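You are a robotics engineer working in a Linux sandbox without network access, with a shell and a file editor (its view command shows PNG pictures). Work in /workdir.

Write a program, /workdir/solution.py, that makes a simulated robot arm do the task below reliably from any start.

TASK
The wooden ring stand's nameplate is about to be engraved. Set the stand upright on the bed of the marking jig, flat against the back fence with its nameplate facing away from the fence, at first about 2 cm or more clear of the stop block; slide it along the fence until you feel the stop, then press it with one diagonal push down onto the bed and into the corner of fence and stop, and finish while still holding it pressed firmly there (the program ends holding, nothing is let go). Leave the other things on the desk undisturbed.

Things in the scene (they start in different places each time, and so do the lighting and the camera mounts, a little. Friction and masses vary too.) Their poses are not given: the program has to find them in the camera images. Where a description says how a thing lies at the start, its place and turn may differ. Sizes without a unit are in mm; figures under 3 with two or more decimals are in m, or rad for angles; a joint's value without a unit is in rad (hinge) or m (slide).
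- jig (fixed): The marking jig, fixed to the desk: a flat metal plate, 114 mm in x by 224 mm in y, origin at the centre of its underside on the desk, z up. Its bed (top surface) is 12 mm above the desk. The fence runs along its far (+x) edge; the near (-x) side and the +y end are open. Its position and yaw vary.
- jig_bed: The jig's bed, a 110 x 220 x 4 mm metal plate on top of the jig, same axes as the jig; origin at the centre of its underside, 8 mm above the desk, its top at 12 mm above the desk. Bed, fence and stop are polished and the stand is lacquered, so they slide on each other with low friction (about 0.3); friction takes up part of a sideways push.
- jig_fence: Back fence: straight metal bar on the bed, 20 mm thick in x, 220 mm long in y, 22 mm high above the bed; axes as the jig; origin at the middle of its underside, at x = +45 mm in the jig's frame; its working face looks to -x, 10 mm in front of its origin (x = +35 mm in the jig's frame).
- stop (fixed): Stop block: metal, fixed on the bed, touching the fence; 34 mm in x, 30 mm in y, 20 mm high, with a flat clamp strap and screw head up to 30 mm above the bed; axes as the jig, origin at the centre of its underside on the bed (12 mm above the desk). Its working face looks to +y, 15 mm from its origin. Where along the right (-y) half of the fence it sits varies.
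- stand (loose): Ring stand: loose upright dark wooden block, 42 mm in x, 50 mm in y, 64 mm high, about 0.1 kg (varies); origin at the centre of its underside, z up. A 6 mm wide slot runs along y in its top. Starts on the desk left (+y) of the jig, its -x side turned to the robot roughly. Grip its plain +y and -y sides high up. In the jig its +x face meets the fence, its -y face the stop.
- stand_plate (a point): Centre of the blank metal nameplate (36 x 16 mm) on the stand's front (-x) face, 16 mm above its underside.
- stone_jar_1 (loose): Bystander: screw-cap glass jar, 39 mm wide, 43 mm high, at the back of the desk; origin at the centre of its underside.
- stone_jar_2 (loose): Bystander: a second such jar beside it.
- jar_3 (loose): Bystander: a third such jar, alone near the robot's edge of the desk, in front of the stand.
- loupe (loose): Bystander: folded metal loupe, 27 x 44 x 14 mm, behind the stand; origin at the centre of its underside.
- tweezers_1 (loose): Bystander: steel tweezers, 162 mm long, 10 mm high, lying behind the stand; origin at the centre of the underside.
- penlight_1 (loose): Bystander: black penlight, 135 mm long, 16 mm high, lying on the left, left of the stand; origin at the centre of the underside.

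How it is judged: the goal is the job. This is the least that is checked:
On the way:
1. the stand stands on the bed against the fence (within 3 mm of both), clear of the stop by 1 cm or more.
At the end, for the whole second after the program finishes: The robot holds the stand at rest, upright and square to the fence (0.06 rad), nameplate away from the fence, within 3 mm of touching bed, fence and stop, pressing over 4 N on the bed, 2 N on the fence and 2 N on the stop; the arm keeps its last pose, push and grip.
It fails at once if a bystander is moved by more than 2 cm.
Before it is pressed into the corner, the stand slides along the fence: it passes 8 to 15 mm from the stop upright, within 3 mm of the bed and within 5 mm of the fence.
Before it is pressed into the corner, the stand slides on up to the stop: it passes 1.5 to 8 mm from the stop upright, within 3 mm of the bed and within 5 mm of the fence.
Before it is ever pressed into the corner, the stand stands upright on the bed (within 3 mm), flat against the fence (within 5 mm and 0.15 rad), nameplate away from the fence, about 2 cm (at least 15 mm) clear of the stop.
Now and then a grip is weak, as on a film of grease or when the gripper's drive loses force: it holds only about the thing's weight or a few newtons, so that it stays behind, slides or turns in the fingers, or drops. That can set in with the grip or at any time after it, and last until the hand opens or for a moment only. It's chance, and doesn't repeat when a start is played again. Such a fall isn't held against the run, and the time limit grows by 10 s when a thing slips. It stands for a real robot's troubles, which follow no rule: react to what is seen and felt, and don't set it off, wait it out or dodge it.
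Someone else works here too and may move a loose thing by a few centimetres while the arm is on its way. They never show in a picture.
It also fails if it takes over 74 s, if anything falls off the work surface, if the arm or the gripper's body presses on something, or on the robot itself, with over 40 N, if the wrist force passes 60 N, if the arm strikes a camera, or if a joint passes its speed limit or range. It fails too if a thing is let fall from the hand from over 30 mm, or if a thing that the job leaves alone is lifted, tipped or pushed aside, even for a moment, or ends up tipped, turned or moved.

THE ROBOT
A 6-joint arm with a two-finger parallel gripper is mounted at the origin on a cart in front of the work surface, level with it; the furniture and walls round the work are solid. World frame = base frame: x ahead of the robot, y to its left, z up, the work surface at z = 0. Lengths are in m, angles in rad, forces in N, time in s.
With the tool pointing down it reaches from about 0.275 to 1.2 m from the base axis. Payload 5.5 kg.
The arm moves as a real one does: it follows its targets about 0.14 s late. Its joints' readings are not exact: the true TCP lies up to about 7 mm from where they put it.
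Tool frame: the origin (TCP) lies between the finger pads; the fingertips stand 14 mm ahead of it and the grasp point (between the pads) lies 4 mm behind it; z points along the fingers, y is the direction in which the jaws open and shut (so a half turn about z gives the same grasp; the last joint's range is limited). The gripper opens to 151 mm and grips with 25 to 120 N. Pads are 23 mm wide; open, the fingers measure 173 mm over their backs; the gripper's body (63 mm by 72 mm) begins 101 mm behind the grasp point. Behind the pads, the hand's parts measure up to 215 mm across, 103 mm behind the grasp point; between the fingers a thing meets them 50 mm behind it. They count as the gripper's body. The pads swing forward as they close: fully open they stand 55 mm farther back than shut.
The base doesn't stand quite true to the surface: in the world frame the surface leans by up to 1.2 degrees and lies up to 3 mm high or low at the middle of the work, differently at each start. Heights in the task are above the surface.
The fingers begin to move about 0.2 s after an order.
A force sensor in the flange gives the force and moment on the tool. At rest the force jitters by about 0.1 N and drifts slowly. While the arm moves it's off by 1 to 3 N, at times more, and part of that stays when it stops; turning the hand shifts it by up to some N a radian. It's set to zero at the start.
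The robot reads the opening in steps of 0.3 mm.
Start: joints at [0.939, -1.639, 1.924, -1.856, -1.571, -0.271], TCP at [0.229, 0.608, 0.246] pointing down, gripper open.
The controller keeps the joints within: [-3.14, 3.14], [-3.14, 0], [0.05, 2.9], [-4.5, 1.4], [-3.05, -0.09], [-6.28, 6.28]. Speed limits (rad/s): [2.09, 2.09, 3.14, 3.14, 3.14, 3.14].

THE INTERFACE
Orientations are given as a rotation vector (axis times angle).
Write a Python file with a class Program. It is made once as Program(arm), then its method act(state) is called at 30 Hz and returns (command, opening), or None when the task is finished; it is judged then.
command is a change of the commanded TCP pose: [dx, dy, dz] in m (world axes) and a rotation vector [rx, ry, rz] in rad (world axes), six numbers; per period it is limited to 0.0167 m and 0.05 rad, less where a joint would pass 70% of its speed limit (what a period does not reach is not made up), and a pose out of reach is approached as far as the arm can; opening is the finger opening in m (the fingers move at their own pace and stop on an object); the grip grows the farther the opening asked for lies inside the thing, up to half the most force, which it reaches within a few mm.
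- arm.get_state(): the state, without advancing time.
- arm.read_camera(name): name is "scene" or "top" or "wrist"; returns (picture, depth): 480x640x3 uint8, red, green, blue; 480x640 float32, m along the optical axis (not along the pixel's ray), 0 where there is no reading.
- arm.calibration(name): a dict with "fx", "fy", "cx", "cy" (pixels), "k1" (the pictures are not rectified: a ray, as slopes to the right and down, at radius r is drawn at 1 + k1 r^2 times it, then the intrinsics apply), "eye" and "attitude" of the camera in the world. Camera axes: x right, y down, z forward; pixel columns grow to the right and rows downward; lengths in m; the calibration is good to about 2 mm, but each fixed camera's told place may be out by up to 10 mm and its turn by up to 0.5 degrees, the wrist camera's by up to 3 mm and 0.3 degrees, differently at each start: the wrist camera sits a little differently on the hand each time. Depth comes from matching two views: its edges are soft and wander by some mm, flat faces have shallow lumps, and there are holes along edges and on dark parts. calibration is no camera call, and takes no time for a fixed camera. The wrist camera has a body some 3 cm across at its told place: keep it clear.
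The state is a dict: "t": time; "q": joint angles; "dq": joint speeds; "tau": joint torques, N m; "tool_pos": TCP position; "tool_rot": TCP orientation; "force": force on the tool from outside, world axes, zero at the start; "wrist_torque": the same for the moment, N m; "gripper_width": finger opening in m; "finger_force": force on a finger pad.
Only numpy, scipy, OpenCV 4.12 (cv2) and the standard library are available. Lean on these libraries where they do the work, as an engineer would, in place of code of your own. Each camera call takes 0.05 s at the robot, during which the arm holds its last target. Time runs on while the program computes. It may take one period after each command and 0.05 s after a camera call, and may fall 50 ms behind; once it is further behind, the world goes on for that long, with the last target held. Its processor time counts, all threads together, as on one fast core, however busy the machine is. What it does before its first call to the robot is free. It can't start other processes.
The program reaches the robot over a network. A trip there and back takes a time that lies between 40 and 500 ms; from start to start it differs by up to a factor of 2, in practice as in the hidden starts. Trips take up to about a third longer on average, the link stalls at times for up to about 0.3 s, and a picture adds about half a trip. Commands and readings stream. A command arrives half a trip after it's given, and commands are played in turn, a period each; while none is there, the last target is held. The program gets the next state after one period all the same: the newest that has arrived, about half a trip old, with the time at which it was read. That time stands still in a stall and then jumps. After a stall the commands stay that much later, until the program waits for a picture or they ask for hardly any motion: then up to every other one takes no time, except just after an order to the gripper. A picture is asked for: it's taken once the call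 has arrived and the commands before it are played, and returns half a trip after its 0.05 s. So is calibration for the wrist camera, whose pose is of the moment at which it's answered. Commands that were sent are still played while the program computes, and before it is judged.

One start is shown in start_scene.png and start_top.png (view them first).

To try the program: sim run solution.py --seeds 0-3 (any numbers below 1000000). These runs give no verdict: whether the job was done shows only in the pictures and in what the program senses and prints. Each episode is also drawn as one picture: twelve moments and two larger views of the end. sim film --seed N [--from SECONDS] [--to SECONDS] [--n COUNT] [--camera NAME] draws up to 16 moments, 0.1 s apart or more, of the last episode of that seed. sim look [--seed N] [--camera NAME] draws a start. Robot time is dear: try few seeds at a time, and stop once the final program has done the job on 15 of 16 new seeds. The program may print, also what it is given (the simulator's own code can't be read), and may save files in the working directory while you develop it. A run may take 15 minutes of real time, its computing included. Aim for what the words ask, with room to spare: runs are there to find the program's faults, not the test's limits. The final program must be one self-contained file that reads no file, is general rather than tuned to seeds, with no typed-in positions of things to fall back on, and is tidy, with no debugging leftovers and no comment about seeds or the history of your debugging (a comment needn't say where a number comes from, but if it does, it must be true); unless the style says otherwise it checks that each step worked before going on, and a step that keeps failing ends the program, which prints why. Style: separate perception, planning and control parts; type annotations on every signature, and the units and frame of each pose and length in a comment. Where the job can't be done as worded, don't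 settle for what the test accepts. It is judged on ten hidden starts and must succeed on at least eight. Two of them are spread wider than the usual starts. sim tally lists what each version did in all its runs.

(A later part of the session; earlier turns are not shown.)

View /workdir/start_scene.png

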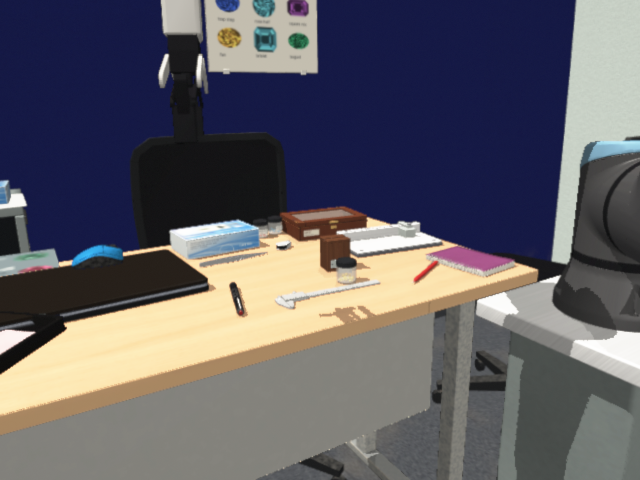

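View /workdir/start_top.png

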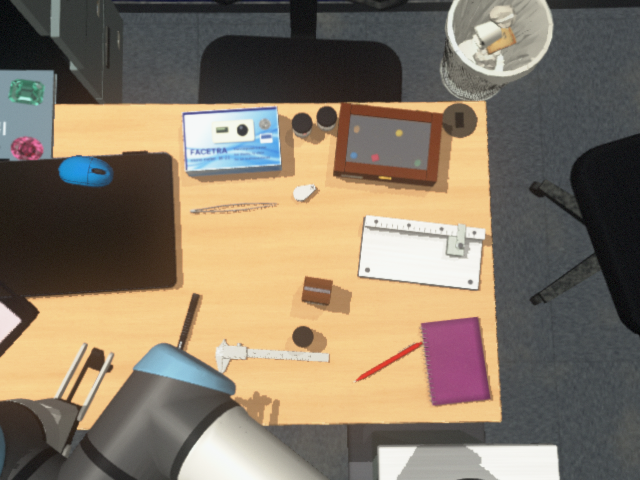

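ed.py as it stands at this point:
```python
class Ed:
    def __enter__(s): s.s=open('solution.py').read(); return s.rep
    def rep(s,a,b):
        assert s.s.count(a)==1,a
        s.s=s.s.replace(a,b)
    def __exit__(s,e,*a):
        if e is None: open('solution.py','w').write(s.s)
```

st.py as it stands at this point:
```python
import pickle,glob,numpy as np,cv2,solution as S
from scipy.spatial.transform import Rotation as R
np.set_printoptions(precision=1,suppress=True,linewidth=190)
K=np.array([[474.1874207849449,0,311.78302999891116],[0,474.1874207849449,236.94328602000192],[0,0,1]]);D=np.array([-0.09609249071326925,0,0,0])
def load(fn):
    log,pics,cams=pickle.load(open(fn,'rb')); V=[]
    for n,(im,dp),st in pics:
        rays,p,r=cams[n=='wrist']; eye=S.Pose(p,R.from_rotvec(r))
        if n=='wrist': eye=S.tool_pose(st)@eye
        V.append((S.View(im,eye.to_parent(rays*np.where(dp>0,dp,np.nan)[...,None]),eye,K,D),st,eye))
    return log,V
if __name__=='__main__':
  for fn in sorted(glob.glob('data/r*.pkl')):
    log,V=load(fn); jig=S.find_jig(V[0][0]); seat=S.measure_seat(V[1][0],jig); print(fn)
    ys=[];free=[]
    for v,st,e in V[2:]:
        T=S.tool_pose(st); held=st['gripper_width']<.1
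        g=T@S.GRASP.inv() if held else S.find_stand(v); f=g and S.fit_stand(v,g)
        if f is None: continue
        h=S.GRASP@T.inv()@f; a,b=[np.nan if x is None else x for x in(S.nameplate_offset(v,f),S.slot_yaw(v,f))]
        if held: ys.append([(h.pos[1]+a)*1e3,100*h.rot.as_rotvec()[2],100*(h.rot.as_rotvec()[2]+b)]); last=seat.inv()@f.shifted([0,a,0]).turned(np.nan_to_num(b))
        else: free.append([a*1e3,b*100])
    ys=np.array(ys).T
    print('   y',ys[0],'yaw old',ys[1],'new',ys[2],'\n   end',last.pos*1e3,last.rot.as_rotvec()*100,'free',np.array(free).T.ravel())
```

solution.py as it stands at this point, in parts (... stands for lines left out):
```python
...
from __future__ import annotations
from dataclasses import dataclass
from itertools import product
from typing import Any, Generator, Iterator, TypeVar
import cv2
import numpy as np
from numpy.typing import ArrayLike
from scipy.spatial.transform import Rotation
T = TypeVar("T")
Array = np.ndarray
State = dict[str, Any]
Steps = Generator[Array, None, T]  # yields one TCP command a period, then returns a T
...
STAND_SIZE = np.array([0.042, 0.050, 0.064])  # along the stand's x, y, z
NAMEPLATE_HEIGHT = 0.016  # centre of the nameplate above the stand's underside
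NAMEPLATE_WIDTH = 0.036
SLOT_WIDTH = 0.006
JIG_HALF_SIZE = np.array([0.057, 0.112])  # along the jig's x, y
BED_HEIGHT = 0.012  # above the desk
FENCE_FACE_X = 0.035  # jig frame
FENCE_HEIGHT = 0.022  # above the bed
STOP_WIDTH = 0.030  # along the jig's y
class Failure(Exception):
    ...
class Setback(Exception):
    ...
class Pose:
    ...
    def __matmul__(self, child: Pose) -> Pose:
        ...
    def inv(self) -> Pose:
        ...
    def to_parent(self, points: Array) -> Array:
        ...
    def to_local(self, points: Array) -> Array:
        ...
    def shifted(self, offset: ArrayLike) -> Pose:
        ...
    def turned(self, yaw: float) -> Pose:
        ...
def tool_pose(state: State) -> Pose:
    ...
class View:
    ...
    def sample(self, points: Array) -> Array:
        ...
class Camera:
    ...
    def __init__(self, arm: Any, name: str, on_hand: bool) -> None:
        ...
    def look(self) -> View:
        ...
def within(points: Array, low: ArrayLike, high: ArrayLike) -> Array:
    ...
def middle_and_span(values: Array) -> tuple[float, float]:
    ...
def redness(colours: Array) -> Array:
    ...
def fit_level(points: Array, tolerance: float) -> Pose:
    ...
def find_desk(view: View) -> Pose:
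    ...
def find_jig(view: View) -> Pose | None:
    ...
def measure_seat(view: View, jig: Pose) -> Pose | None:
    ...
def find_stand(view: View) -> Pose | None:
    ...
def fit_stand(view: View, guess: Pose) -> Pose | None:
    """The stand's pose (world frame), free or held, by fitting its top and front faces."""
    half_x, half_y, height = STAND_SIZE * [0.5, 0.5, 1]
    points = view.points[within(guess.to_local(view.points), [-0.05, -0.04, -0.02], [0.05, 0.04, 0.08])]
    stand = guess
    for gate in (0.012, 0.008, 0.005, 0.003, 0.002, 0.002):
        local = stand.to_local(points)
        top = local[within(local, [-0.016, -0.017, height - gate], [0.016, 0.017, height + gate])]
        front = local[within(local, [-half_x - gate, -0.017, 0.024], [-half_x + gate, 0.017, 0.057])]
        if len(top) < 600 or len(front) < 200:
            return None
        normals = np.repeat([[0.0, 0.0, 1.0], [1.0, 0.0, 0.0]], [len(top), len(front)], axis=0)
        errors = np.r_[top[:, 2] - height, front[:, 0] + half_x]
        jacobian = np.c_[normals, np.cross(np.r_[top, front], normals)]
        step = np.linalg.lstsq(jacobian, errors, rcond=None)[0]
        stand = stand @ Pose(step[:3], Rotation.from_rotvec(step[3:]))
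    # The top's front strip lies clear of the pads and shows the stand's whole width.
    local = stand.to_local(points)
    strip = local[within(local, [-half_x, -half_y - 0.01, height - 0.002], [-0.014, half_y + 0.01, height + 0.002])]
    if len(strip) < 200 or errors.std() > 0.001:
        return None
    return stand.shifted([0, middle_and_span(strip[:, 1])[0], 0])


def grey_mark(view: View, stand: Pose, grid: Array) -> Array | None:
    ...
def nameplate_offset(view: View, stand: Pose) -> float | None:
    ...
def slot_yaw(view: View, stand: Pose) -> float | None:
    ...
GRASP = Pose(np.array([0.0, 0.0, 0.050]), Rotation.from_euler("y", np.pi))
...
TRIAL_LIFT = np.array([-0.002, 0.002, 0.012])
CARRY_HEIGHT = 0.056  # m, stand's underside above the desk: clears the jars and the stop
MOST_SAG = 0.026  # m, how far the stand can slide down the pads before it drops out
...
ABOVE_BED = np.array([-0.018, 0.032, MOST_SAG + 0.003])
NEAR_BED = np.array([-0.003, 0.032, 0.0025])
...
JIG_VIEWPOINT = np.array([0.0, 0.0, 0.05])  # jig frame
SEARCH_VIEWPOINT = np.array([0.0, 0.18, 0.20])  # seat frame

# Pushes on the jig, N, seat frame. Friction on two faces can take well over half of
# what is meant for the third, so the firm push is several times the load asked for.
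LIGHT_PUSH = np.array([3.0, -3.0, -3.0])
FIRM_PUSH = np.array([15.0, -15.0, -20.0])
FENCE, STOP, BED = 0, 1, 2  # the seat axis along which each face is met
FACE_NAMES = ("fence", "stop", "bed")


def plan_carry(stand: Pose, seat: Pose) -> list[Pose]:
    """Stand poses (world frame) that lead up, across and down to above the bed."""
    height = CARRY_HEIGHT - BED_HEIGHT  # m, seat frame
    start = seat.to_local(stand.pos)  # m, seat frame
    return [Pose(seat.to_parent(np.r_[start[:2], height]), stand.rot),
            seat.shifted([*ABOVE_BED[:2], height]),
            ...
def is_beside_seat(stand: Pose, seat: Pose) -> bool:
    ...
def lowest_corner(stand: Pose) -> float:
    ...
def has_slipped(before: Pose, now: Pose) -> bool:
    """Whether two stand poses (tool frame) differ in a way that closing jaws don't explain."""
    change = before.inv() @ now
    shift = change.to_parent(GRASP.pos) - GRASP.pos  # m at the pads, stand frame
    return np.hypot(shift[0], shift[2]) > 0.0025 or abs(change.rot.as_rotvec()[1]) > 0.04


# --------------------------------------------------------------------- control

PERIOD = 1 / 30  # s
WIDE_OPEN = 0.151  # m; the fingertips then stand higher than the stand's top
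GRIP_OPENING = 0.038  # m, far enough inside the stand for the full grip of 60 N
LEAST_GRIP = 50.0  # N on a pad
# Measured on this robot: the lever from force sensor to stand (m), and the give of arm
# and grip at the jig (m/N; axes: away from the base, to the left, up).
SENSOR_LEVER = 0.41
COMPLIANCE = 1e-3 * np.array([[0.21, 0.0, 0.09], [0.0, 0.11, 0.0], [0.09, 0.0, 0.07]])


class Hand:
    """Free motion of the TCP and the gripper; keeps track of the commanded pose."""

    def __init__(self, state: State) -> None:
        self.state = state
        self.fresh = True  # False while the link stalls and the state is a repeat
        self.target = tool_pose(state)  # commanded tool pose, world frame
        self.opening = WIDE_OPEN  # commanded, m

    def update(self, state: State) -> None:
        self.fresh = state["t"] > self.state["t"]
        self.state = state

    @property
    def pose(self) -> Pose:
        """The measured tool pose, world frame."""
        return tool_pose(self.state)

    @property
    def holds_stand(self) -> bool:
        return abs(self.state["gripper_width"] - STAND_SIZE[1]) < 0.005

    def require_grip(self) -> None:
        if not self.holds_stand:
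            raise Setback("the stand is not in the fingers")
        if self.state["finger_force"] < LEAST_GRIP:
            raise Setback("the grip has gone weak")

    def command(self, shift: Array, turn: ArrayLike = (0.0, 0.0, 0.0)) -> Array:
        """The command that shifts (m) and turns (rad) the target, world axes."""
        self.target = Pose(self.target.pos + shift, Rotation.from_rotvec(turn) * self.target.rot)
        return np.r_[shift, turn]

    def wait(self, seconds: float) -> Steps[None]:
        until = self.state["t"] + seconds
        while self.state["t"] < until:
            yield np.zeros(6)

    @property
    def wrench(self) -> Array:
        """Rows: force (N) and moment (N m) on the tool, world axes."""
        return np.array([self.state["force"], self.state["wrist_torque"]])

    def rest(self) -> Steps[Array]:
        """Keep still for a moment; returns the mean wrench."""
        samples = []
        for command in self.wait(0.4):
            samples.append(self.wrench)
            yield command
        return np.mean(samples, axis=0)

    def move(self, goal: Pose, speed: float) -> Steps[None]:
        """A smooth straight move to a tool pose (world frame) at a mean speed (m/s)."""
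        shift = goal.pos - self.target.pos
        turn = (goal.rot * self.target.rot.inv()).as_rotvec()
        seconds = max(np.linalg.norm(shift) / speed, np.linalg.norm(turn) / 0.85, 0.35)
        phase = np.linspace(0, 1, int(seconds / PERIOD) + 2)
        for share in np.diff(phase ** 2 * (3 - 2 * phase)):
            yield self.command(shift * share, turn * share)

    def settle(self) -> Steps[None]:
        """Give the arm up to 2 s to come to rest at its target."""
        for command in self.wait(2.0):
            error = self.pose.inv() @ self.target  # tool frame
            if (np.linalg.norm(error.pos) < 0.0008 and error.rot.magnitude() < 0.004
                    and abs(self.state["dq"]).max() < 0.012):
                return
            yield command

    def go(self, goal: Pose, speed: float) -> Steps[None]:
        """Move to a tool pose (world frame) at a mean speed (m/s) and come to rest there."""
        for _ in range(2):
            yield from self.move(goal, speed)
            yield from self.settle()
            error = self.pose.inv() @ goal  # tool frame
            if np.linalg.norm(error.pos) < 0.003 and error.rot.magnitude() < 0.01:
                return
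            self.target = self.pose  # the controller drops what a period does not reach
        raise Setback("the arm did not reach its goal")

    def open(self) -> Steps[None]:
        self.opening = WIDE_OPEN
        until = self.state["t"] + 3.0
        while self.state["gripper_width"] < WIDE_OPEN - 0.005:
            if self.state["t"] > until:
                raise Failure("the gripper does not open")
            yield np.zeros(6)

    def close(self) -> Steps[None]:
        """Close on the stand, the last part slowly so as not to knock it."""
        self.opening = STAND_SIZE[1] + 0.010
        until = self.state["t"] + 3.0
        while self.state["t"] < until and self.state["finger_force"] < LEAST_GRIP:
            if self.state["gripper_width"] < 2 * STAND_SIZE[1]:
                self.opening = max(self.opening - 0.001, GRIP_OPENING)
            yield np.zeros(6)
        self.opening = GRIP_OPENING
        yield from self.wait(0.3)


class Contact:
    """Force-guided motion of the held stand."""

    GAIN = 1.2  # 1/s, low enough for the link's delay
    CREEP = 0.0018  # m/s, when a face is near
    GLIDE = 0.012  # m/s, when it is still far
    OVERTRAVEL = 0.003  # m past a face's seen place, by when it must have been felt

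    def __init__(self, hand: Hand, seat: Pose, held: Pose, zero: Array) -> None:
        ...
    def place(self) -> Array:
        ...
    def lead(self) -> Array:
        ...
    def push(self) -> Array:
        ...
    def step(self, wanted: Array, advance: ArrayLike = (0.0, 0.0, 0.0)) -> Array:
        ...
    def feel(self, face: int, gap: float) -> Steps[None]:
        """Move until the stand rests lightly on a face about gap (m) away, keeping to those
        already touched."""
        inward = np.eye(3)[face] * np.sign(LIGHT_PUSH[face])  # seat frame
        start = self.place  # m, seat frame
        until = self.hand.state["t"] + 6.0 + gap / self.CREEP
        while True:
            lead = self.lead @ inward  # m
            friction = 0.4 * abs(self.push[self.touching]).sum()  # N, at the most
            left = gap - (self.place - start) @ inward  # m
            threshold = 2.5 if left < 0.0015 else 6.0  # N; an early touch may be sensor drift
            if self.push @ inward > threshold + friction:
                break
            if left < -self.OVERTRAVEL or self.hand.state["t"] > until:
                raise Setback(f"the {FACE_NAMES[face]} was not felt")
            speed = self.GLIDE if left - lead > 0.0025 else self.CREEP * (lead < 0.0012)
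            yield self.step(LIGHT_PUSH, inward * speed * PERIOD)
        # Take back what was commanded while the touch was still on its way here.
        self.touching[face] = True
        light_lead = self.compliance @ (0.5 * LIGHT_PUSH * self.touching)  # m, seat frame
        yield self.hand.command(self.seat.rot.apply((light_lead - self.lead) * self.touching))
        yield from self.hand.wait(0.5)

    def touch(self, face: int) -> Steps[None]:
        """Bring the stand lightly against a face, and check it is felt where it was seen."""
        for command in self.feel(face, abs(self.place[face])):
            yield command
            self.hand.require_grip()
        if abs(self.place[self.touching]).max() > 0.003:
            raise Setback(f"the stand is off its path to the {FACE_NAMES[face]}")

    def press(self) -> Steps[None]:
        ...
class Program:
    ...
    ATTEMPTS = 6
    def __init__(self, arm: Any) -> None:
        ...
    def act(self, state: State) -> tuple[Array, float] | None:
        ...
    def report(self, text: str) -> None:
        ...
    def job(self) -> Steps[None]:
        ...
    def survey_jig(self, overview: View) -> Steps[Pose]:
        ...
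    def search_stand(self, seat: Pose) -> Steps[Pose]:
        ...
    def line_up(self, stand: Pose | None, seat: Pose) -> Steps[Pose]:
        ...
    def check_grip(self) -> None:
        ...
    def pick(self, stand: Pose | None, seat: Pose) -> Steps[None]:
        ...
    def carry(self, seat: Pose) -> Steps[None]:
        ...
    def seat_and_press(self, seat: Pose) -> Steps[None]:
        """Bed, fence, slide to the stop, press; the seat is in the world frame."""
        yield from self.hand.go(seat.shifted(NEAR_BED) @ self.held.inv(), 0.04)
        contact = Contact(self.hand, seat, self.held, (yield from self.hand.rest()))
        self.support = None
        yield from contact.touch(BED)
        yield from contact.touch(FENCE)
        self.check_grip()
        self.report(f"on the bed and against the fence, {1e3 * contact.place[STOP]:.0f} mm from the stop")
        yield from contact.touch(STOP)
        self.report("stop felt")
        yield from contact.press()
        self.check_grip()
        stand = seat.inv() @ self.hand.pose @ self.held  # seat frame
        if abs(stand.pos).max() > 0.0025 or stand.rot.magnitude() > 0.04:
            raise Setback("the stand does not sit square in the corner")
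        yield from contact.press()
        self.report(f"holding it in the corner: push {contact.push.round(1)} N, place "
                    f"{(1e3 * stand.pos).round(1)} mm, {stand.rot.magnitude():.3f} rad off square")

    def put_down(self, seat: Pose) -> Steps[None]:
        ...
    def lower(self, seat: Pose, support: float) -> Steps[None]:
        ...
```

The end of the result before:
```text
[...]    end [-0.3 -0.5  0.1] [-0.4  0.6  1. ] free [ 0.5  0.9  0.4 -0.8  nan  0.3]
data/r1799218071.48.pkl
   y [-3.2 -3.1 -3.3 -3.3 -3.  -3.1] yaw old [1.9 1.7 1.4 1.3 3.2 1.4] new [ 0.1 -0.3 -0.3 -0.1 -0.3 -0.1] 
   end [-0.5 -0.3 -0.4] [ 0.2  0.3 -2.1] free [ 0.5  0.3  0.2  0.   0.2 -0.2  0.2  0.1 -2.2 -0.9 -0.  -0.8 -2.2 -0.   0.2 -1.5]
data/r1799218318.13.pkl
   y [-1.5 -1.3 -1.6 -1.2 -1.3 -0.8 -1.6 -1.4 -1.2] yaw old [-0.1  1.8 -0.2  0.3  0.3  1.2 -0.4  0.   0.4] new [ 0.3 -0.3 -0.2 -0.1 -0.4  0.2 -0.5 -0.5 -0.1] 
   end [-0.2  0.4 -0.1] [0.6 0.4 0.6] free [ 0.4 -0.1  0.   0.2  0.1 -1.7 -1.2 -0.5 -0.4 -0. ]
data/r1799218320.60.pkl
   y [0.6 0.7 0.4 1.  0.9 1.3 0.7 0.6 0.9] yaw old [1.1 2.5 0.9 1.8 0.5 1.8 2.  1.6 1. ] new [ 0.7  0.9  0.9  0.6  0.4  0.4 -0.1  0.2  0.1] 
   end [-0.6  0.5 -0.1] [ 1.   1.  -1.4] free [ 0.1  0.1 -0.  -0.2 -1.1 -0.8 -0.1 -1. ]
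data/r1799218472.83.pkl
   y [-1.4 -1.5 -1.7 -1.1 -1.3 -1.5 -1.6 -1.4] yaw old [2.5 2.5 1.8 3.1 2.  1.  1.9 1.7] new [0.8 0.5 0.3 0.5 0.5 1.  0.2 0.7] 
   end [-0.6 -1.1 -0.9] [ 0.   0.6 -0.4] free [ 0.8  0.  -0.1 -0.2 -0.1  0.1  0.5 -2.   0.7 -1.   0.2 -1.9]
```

```bash
cd /workdir; python3 - <<'E'
from ed import Ed
with Ed() as rep:
    rep('''    return stand.shifted([0, middle_and_span(strip[:, 1])[0], 0])
''','''    stand = stand.shifted([0, middle_and_span(strip[:, 1])[0], 0])
    # Edges are sharper in colour than in depth: refine by slot and nameplate where they show.
    stand = stand.turned(slot_yaw(view, stand) or 0.0)
    return stand.shifted([0, nameplate_offset(view, stand) or 0.0, 0])
''')
    rep('''    OVERTRAVEL = 0.003  # m past a face's seen place, by when it must have been felt
''','')
    rep('''FACE_NAMES = ("fence", "stop", "bed")
''','''FACE_NAMES = ("fence", "stop", "bed")
FACE_LEEWAY = np.array([0.003, 0.005, 0.003])  # m, between where a face is seen and felt
''')
    rep("left < -self.OVERTRAVEL","left < -FACE_LEEWAY[face]")
    rep("abs(self.place[self.touching]).max() > 0.003","np.any(abs(self.place * self.touching) > FACE_LEEWAY)")
    rep("abs(stand.pos).max() > 0.0025 or","np.any(abs(stand.pos) > 0.8 * FACE_LEEWAY) or")
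    rep("left - lead > 0.0025","left - lead > 0.003")
E
python3 st.py | grep -c end; python3 -m pyflakes solution.py 2>&1 | head -3; sim run solution.py --seeds 300-307 | grep -v drawn
```

```text
15
seed 300: ran (42.39 s, 0.62 s of it while the program computed)
  peaks (forces smoothed over 0.04 s; joint_speed as a share of its limit): {'wrist_N': 29.45, 'joint_speed': 0.57}; upsets: ['stand was moved 15 mm at 2.3 s']
  printed:
     10.9 s  stand picked up
     14.1 s  setback: the stand slipped in the fingers
     20.5 s  setback: the grip has gone weak
     25.5 s  stand picked up
     32.2 s  on the bed and against the fence, 32 mm from the stop
     38.4 s  stop felt
     40.9 s  holding it in the corner: push [ 15.1 -14.4 -21.2] N, place [ 0.1 -0.3 -0.5] mm, 0.003 rad off square
seed 301: ran (37.64 s, 0.6 s of it while the program computed)
  peaks (forces smoothed over 0.04 s; joint_speed as a share of its limit): {'wrist_N': 30.62, 'joint_speed': 0.6}; upsets: ['stand was moved 23 mm at 2.1 s']
  printed:
     10.6 s  setback: the stand slipped in the fingers
     17.5 s  stand picked up
     27.4 s  on the bed and against the fence, 32 mm from the stop
     33.5 s  stop felt
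     36.1 s  holding it in the corner: push [ 15.1 -14.5 -21. ] N, place [-0.4  0.1  0.2] mm, 0.007 rad off square
seed 302: ran (30.52 s, 0.53 s of it while the program computed)
  peaks (forces smoothed over 0.04 s; joint_speed as a share of its limit): {'wrist_N': 30.71, 'joint_speed': 0.6}; upsets: ['stand was moved 35 mm at 2.2 s']
  printed:
     10.5 s  stand picked up
     20.1 s  on the bed and against the fence, 32 mm from the stop
     26.3 s  stop felt
     29.0 s  holding it in the corner: push [ 15.2 -14.5 -21.1] N, place [-0.6 -0.3  0.3] mm, 0.006 rad off square
seed 303: ran (32.65 s, 0.64 s of it while the program computed)
  peaks (forces smoothed over 0.04 s; joint_speed as a share of its limit): {'wrist_N': 31.8, 'joint_speed': 0.6}
  printed:
     11.0 s  stand picked up
     22.0 s  on the bed and against the fence, 32 mm from the stop
     28.4 s  stop felt
     31.2 s  holding it in the corner: push [ 15.  -14.6 -20.8] N, place [-0.1 -1.1 -0.5] mm, 0.003 rad off square
seed 304: ran (30.47 s, 0.59 s of it while the program computed)
  peaks (forces smoothed over 0.04 s; joint_speed as a share of its limit): {'wrist_N': 30.09, 'joint_speed': 0.63}
  printed:
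     10.5 s  stand picked up
     20.5 s  on the bed and against the fence, 32 mm from the stop
     26.5 s  stop felt
     29.0 s  holding it in the corner: push [ 15.1 -14.4 -21.2] N, place [-0.1 -0.5  0. ] mm, 0.007 rad off square
seed 305: ran (32.17 s, 0.55 s of it while the program computed)
  peaks (forces smoothed over 0.04 s; joint_speed as a share of its limit): {'wrist_N': 29.98, 'joint_speed': 0.62}; upsets: ['stand was moved 32 mm at 2.0 s']
  printed:
     10.3 s  stand picked up
     20.9 s  on the bed and against the fence, 32 mm from the stop
     27.6 s  stop felt
     30.7 s  holding it in the corner: push [ 15.  -14.4 -20.8] N, place [-0.4 -1.7 -1. ] mm, 0.010 rad off square
seed 306: ran (32.55 s, 0.62 s of it while the program computed)
  peaks (forces smoothed over 0.04 s; joint_speed as a share of its limit): {'wrist_N': 31.22, 'joint_speed': 0.64}; upsets: ['stand was moved 31 mm at 2.5 s']
  printed:
     11.4 s  stand picked up
     21.8 s  on the bed and against the fence, 32 mm from the stop
     28.1 s  stop felt
     31.0 s  holding it in the corner: push [ 15.  -14.7 -20.6] N, place [ 0.  -0.2  0.2] mm, 0.008 rad off square
seed 307: ran (37.11 s, 0.5 s of it while the program computed)
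  peaks (forces smoothed over 0.04 s; joint_speed as a share of its limit): {'wrist_N': 30.9, 'joint_speed': 0.62}
  printed:
     10.4 s  setback: the grip has gone weak
     16.6 s  stand picked up
     26.3 s  on the bed and against the fence, 32 mm from the stop
     32.8 s  stop felt
     35.7 s  holding it in the corner: push [ 15.3 -14.6 -20.8] N, place [-1.  -0.7  0.3] mm, 0.013 rad off square
8 run
```

```bash
cd /workdir; sim film --seed 301 --from 9 --to 12 --n 6 --camera wrist;  sim film --seed 300 --from 11 --to 16.5 --n 6 --camera wrist; sim run solution.py --seeds 308-315; python3 -c "
import cv2,glob,numpy as np
cv2.imwrite('a.png',np.vstack([cv2.imread(glob.glob(f'pics/part_*_{s}.png')[0]) for s in (301,300)]))
e=[cv2.imread(glob.glob(f'pics/film_*_{s}.png')[0])[765:1035,110:510] for s in range(300,316)]
cv2.imwrite('b.png',np.vstack([np.hstack(e[i:i+4]) for i in range(0,16,4)]))"; sim tally
```

View /workdir/a.png

View /workdir/b.png

```text
picture: /workdir/pics/part_3_301.png
picture: /workdir/pics/part_4_300.png
seed 308: ran (30.49 s, 0.57 s of it while the program computed)
  peaks (forces smoothed over 0.04 s; joint_speed as a share of its limit): {'wrist_N': 28.46, 'joint_speed': 0.6}; upsets: ['stand was moved 21 mm at 2.2 s']
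  printed:
     10.3 s  stand picked up
     20.2 s  on the bed and against the fence, 32 mm from the stop
     26.7 s  stop felt
     29.0 s  holding it in the corner: push [ 15.2 -14.2 -21.2] N, place [ 0.3 -1.3 -0.7] mm, 0.006 rad off square
seed 309: ran (30.27 s, 0.57 s of it while the program computed)
  peaks (forces smoothed over 0.04 s; joint_speed as a share of its limit): {'wrist_N': 31.79, 'joint_speed': 0.63}
  printed:
     10.3 s  stand picked up
     20.1 s  on the bed and against the fence, 32 mm from the stop
     25.9 s  stop felt
     28.8 s  holding it in the corner: push [ 15.1 -14.5 -21.1] N, place [-0.4 -0.1 -0.1] mm, 0.003 rad off square
seed 310: ran (32.03 s, 0.56 s of it while the program computed)
  peaks (forces smoothed over 0.04 s; joint_speed as a share of its limit): {'wrist_N': 32.07, 'joint_speed': 0.64}
  printed:
     10.6 s  stand picked up
     21.3 s  on the bed and against the fence, 32 mm from the stop
     27.5 s  stop felt
     30.5 s  holding it in the corner: push [ 15.2 -14.5 -20.9] N, place [ 0.2 -0.9 -0.7] mm, 0.006 rad off square
seed 311: ran (32.24 s, 0.5 s of it while the program computed)
  peaks (forces smoothed over 0.04 s; joint_speed as a share of its limit): {'wrist_N': 32.1, 'joint_speed': 0.59}
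  printed:
     11.1 s  stand picked up
     21.8 s  on the bed and against the fence, 32 mm from the stop
     27.9 s  stop felt
     30.7 s  holding it in the corner: push [ 14.9 -14.7 -20.7] N, place [ 0.  -0.7 -0.4] mm, 0.006 rad off square
seed 312: ran (34.27 s, 0.66 s of it while the program computed)
  peaks (forces smoothed over 0.04 s; joint_speed as a share of its limit): {'wrist_N': 31.68, 'joint_speed': 0.57}; upsets: ['stand was moved 31 mm at 5.9 s']
  printed:
     11.8 s  stand picked up
     23.6 s  on the bed and against the fence, 32 mm from the stop
     29.9 s  stop felt
     32.8 s  holding it in the corner: push [ 15.  -14.6 -20.7] N, place [-0.  -0.4 -0. ] mm, 0.005 rad off square
seed 313: ran (30.83 s, 0.59 s of it while the program computed)
  peaks (forces smoothed over 0.04 s; joint_speed as a share of its limit): {'wrist_N': 30.1, 'joint_speed': 0.61}; upsets: ['stand was moved 16 mm at 1.5 s']
  printed:
     10.6 s  stand picked up
     20.5 s  on the bed and against the fence, 32 mm from the stop
     26.3 s  stop felt
     29.3 s  holding it in the corner: push [ 15.1 -14.5 -21.4] N, place [-0.8 -0.6  0.4] mm, 0.008 rad off square
seed 314: ran (31.46 s, 0.55 s of it while the program computed)
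  peaks (forces smoothed over 0.04 s; joint_speed as a share of its limit): {'wrist_N': 29.67, 'joint_speed': 0.56}; upsets: ['stand was moved 18 mm at 2.6 s']
  printed:
     10.3 s  stand picked up
     20.9 s  on the bed and against the fence, 32 mm from the stop
     27.5 s  stop felt
     30.0 s  holding it in the corner: push [ 15.  -14.2 -21.4] N, place [-0.2 -1.2 -0.6] mm, 0.013 rad off square
seed 315: ran (32.89 s, 0.53 s of it while the program computed)
  peaks (forces smoothed over 0.04 s; joint_speed as a share of its limit): {'wrist_N': 30.96, 'joint_speed': 0.58}
  printed:
     11.1 s  stand picked up
     22.3 s  on the bed and against the fence, 32 mm from the stop
     28.7 s  stop felt
     31.4 s  holding it in the corner: push [ 15.  -14.5 -21. ] N, place [-0.3 -0.3 -0.6] mm, 0.006 rad off square
seed 308 drawn, picture: /workdir/pics/film_50_308.png
seed 309 drawn, picture: /workdir/pics/film_50_309.png
seed 310 drawn, picture: /workdir/pics/film_50_310.png
seed 311 drawn, picture: /workdir/pics/film_50_311.png
seed 312 drawn, picture: /workdir/pics/film_50_312.png
seed 313 drawn, picture: /workdir/pics/film_50_313.png
seed 314 drawn, picture: /workdir/pics/film_50_314.png
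seed 315 drawn, picture: /workdir/pics/film_50_315.png
8 run
version 1, cap.py: 6 runs, on seeds 0-5; peak wrist force 0 N, highest fall 0 mm, largest shift of a thing to be left alone 0 mm
version 2, probe.py: 1 runs, on seeds 2; peak wrist force 21 N, highest fall 0 mm, largest shift of a thing to be left alone 0 mm
version 3, dev.py: 10 runs, on seeds 0-8,206; peak wrist force 44 N, highest fall 0 mm, largest shift of a thing to be left alone 0 mm
version 4, drop.py: 3 runs, on seeds 9-11; peak wrist force 29 N, highest fall 39 mm, largest shift of a thing to be left alone 0 mm
version 5, solution.py: 4 runs, on seeds 100-103; peak wrist force 32 N, highest fall 0 mm, largest shift of a thing to be left alone 0 mm
version 6, weak.py: 2 runs, on seeds 12-13; peak wrist force 33 N, highest fall 0 mm, largest shift of a thing to be left alone 0 mm
version 7, solution.py: 8 runs, on seeds 200-207; peak wrist force 32 N, highest fall 0 mm, largest shift of a thing to be left alone 0 mm
version 8, solution.py as it stands: 16 runs, on seeds 300-315; peak wrist force 32 N, highest fall 0 mm, largest shift of a thing to be left alone 0 mm
```

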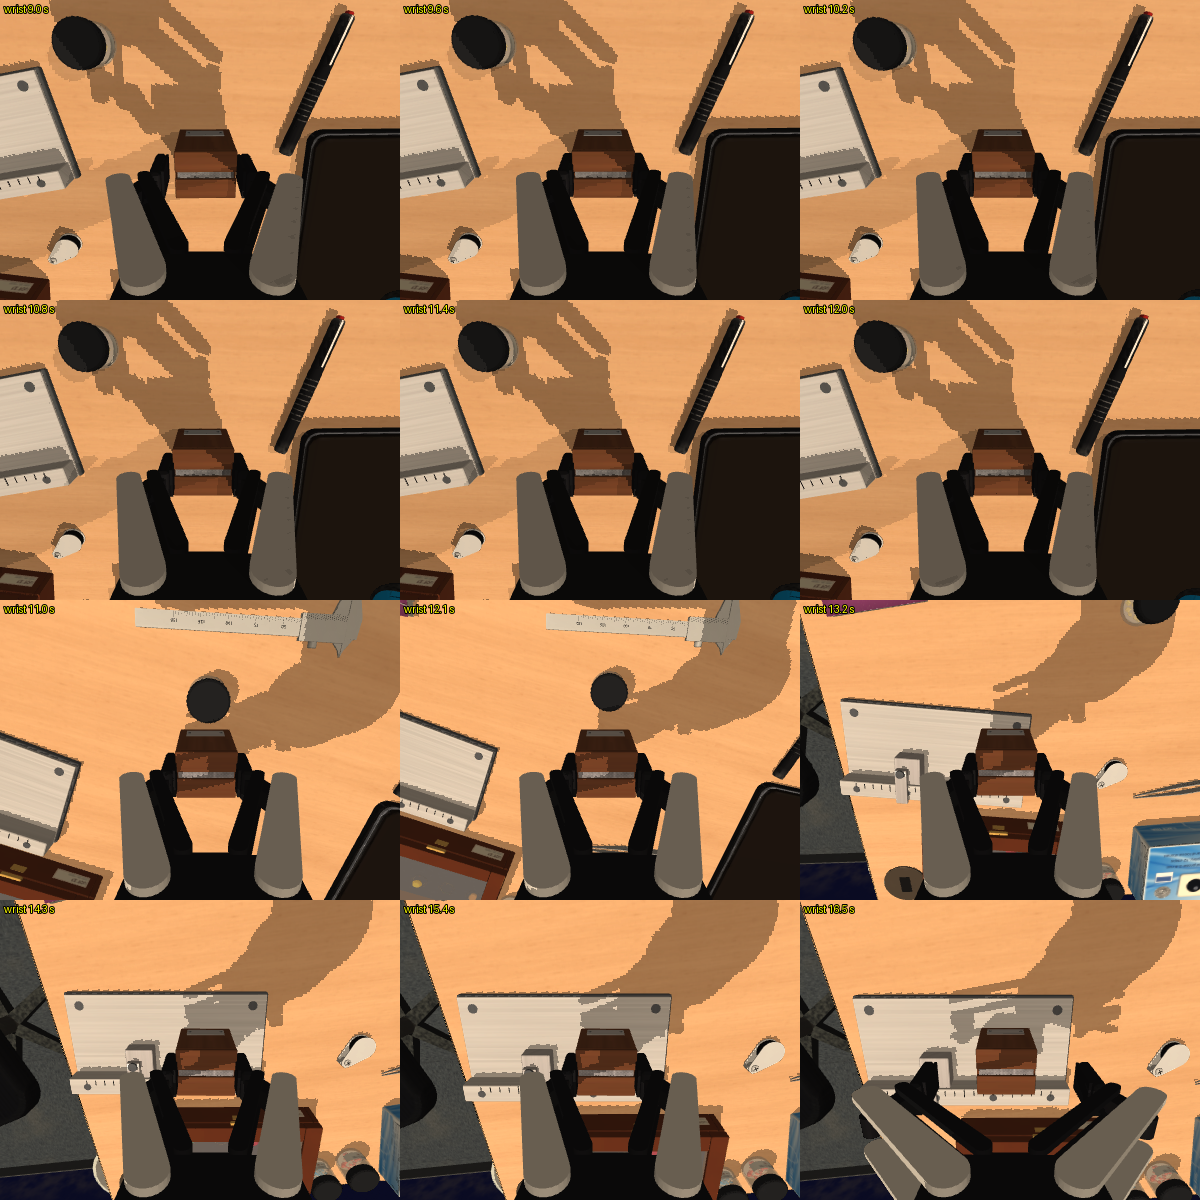

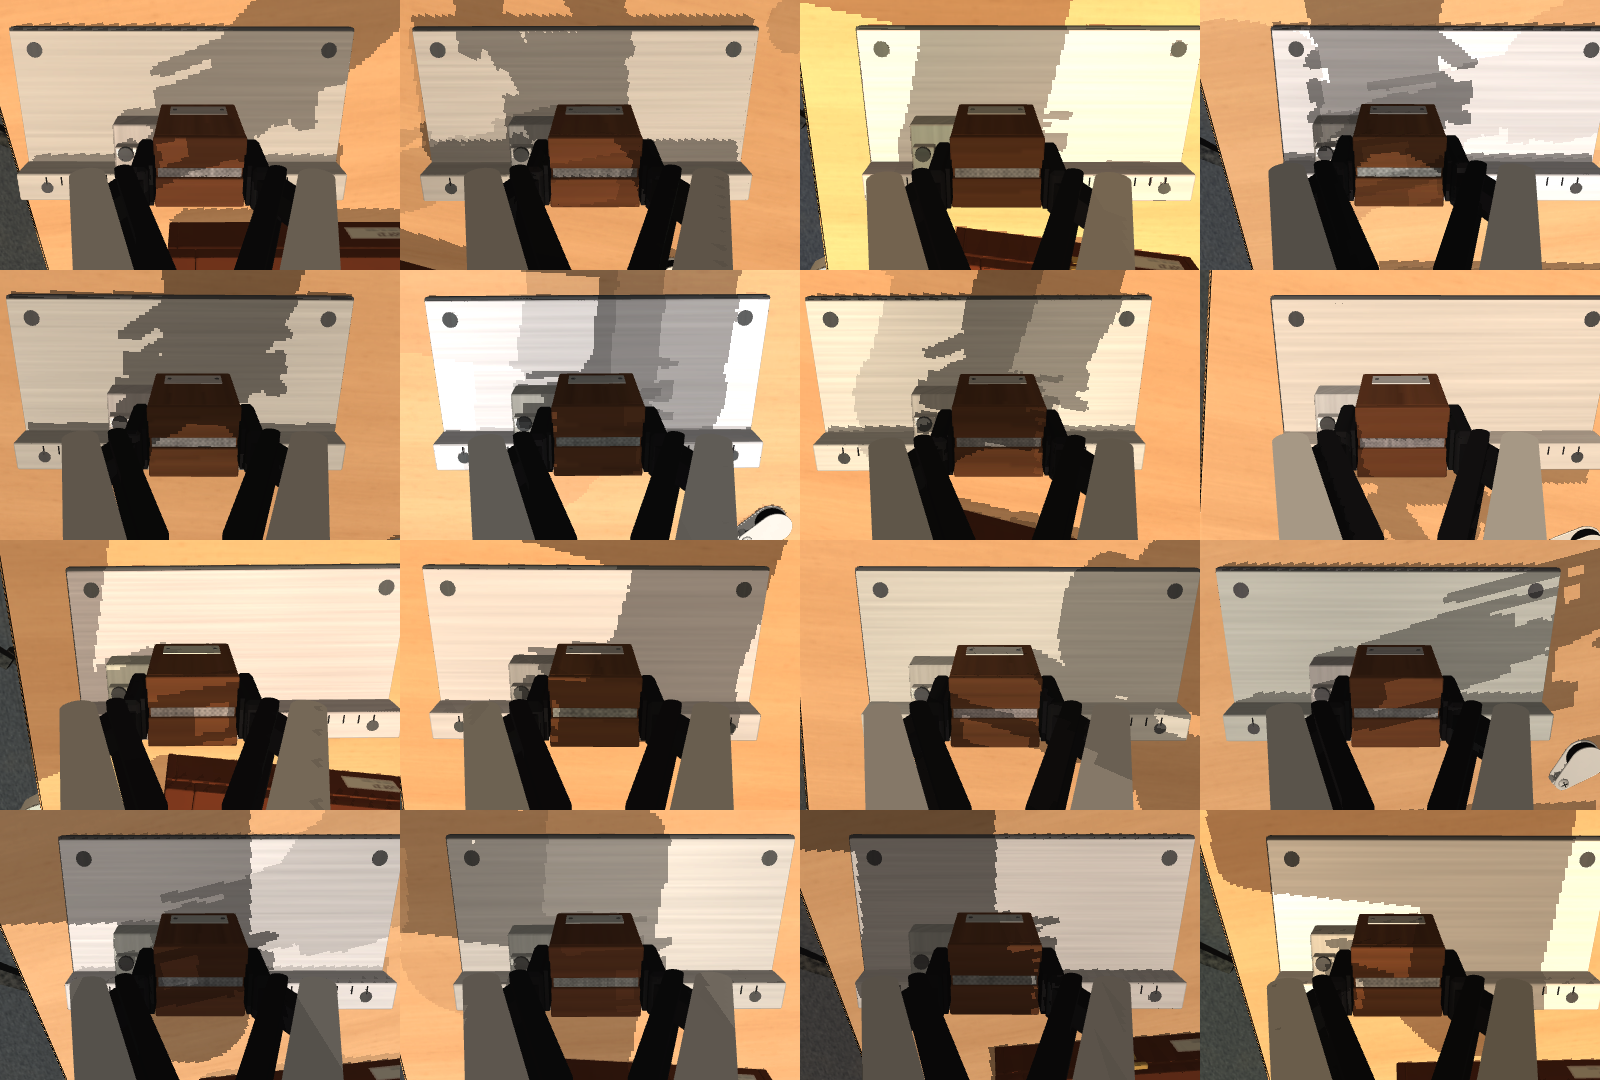

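```bash
cd /workdir; python3 - <<'E'
import ast
t=ast.parse(open('solution.py').read())
print('unannotated:',[f.name for f in ast.walk(t) if isinstance(f,ast.FunctionDef) and (f.returns is None or any(a.annotation is None and a.arg!='self' for a in f.args.args))])
E
grep -niE "seed|pickle|debug|/workdir" solution.py; wc -l solution.py; rm -rf data __pycache__ a.png b.png c.png; ls *.py | grep -v '^solution.py$' | xargs rm; ls; sim tally | tail -1
```

```text
unannotated: []
734 solution.py
pics
solution.py
start_scene.png
start_top.png
version 8, solution.py as it stands: 16 runs, on seeds 300-315; peak wrist force 32 N, highest fall 0 mm, largest shift of a thing to be left alone 0 mm
```

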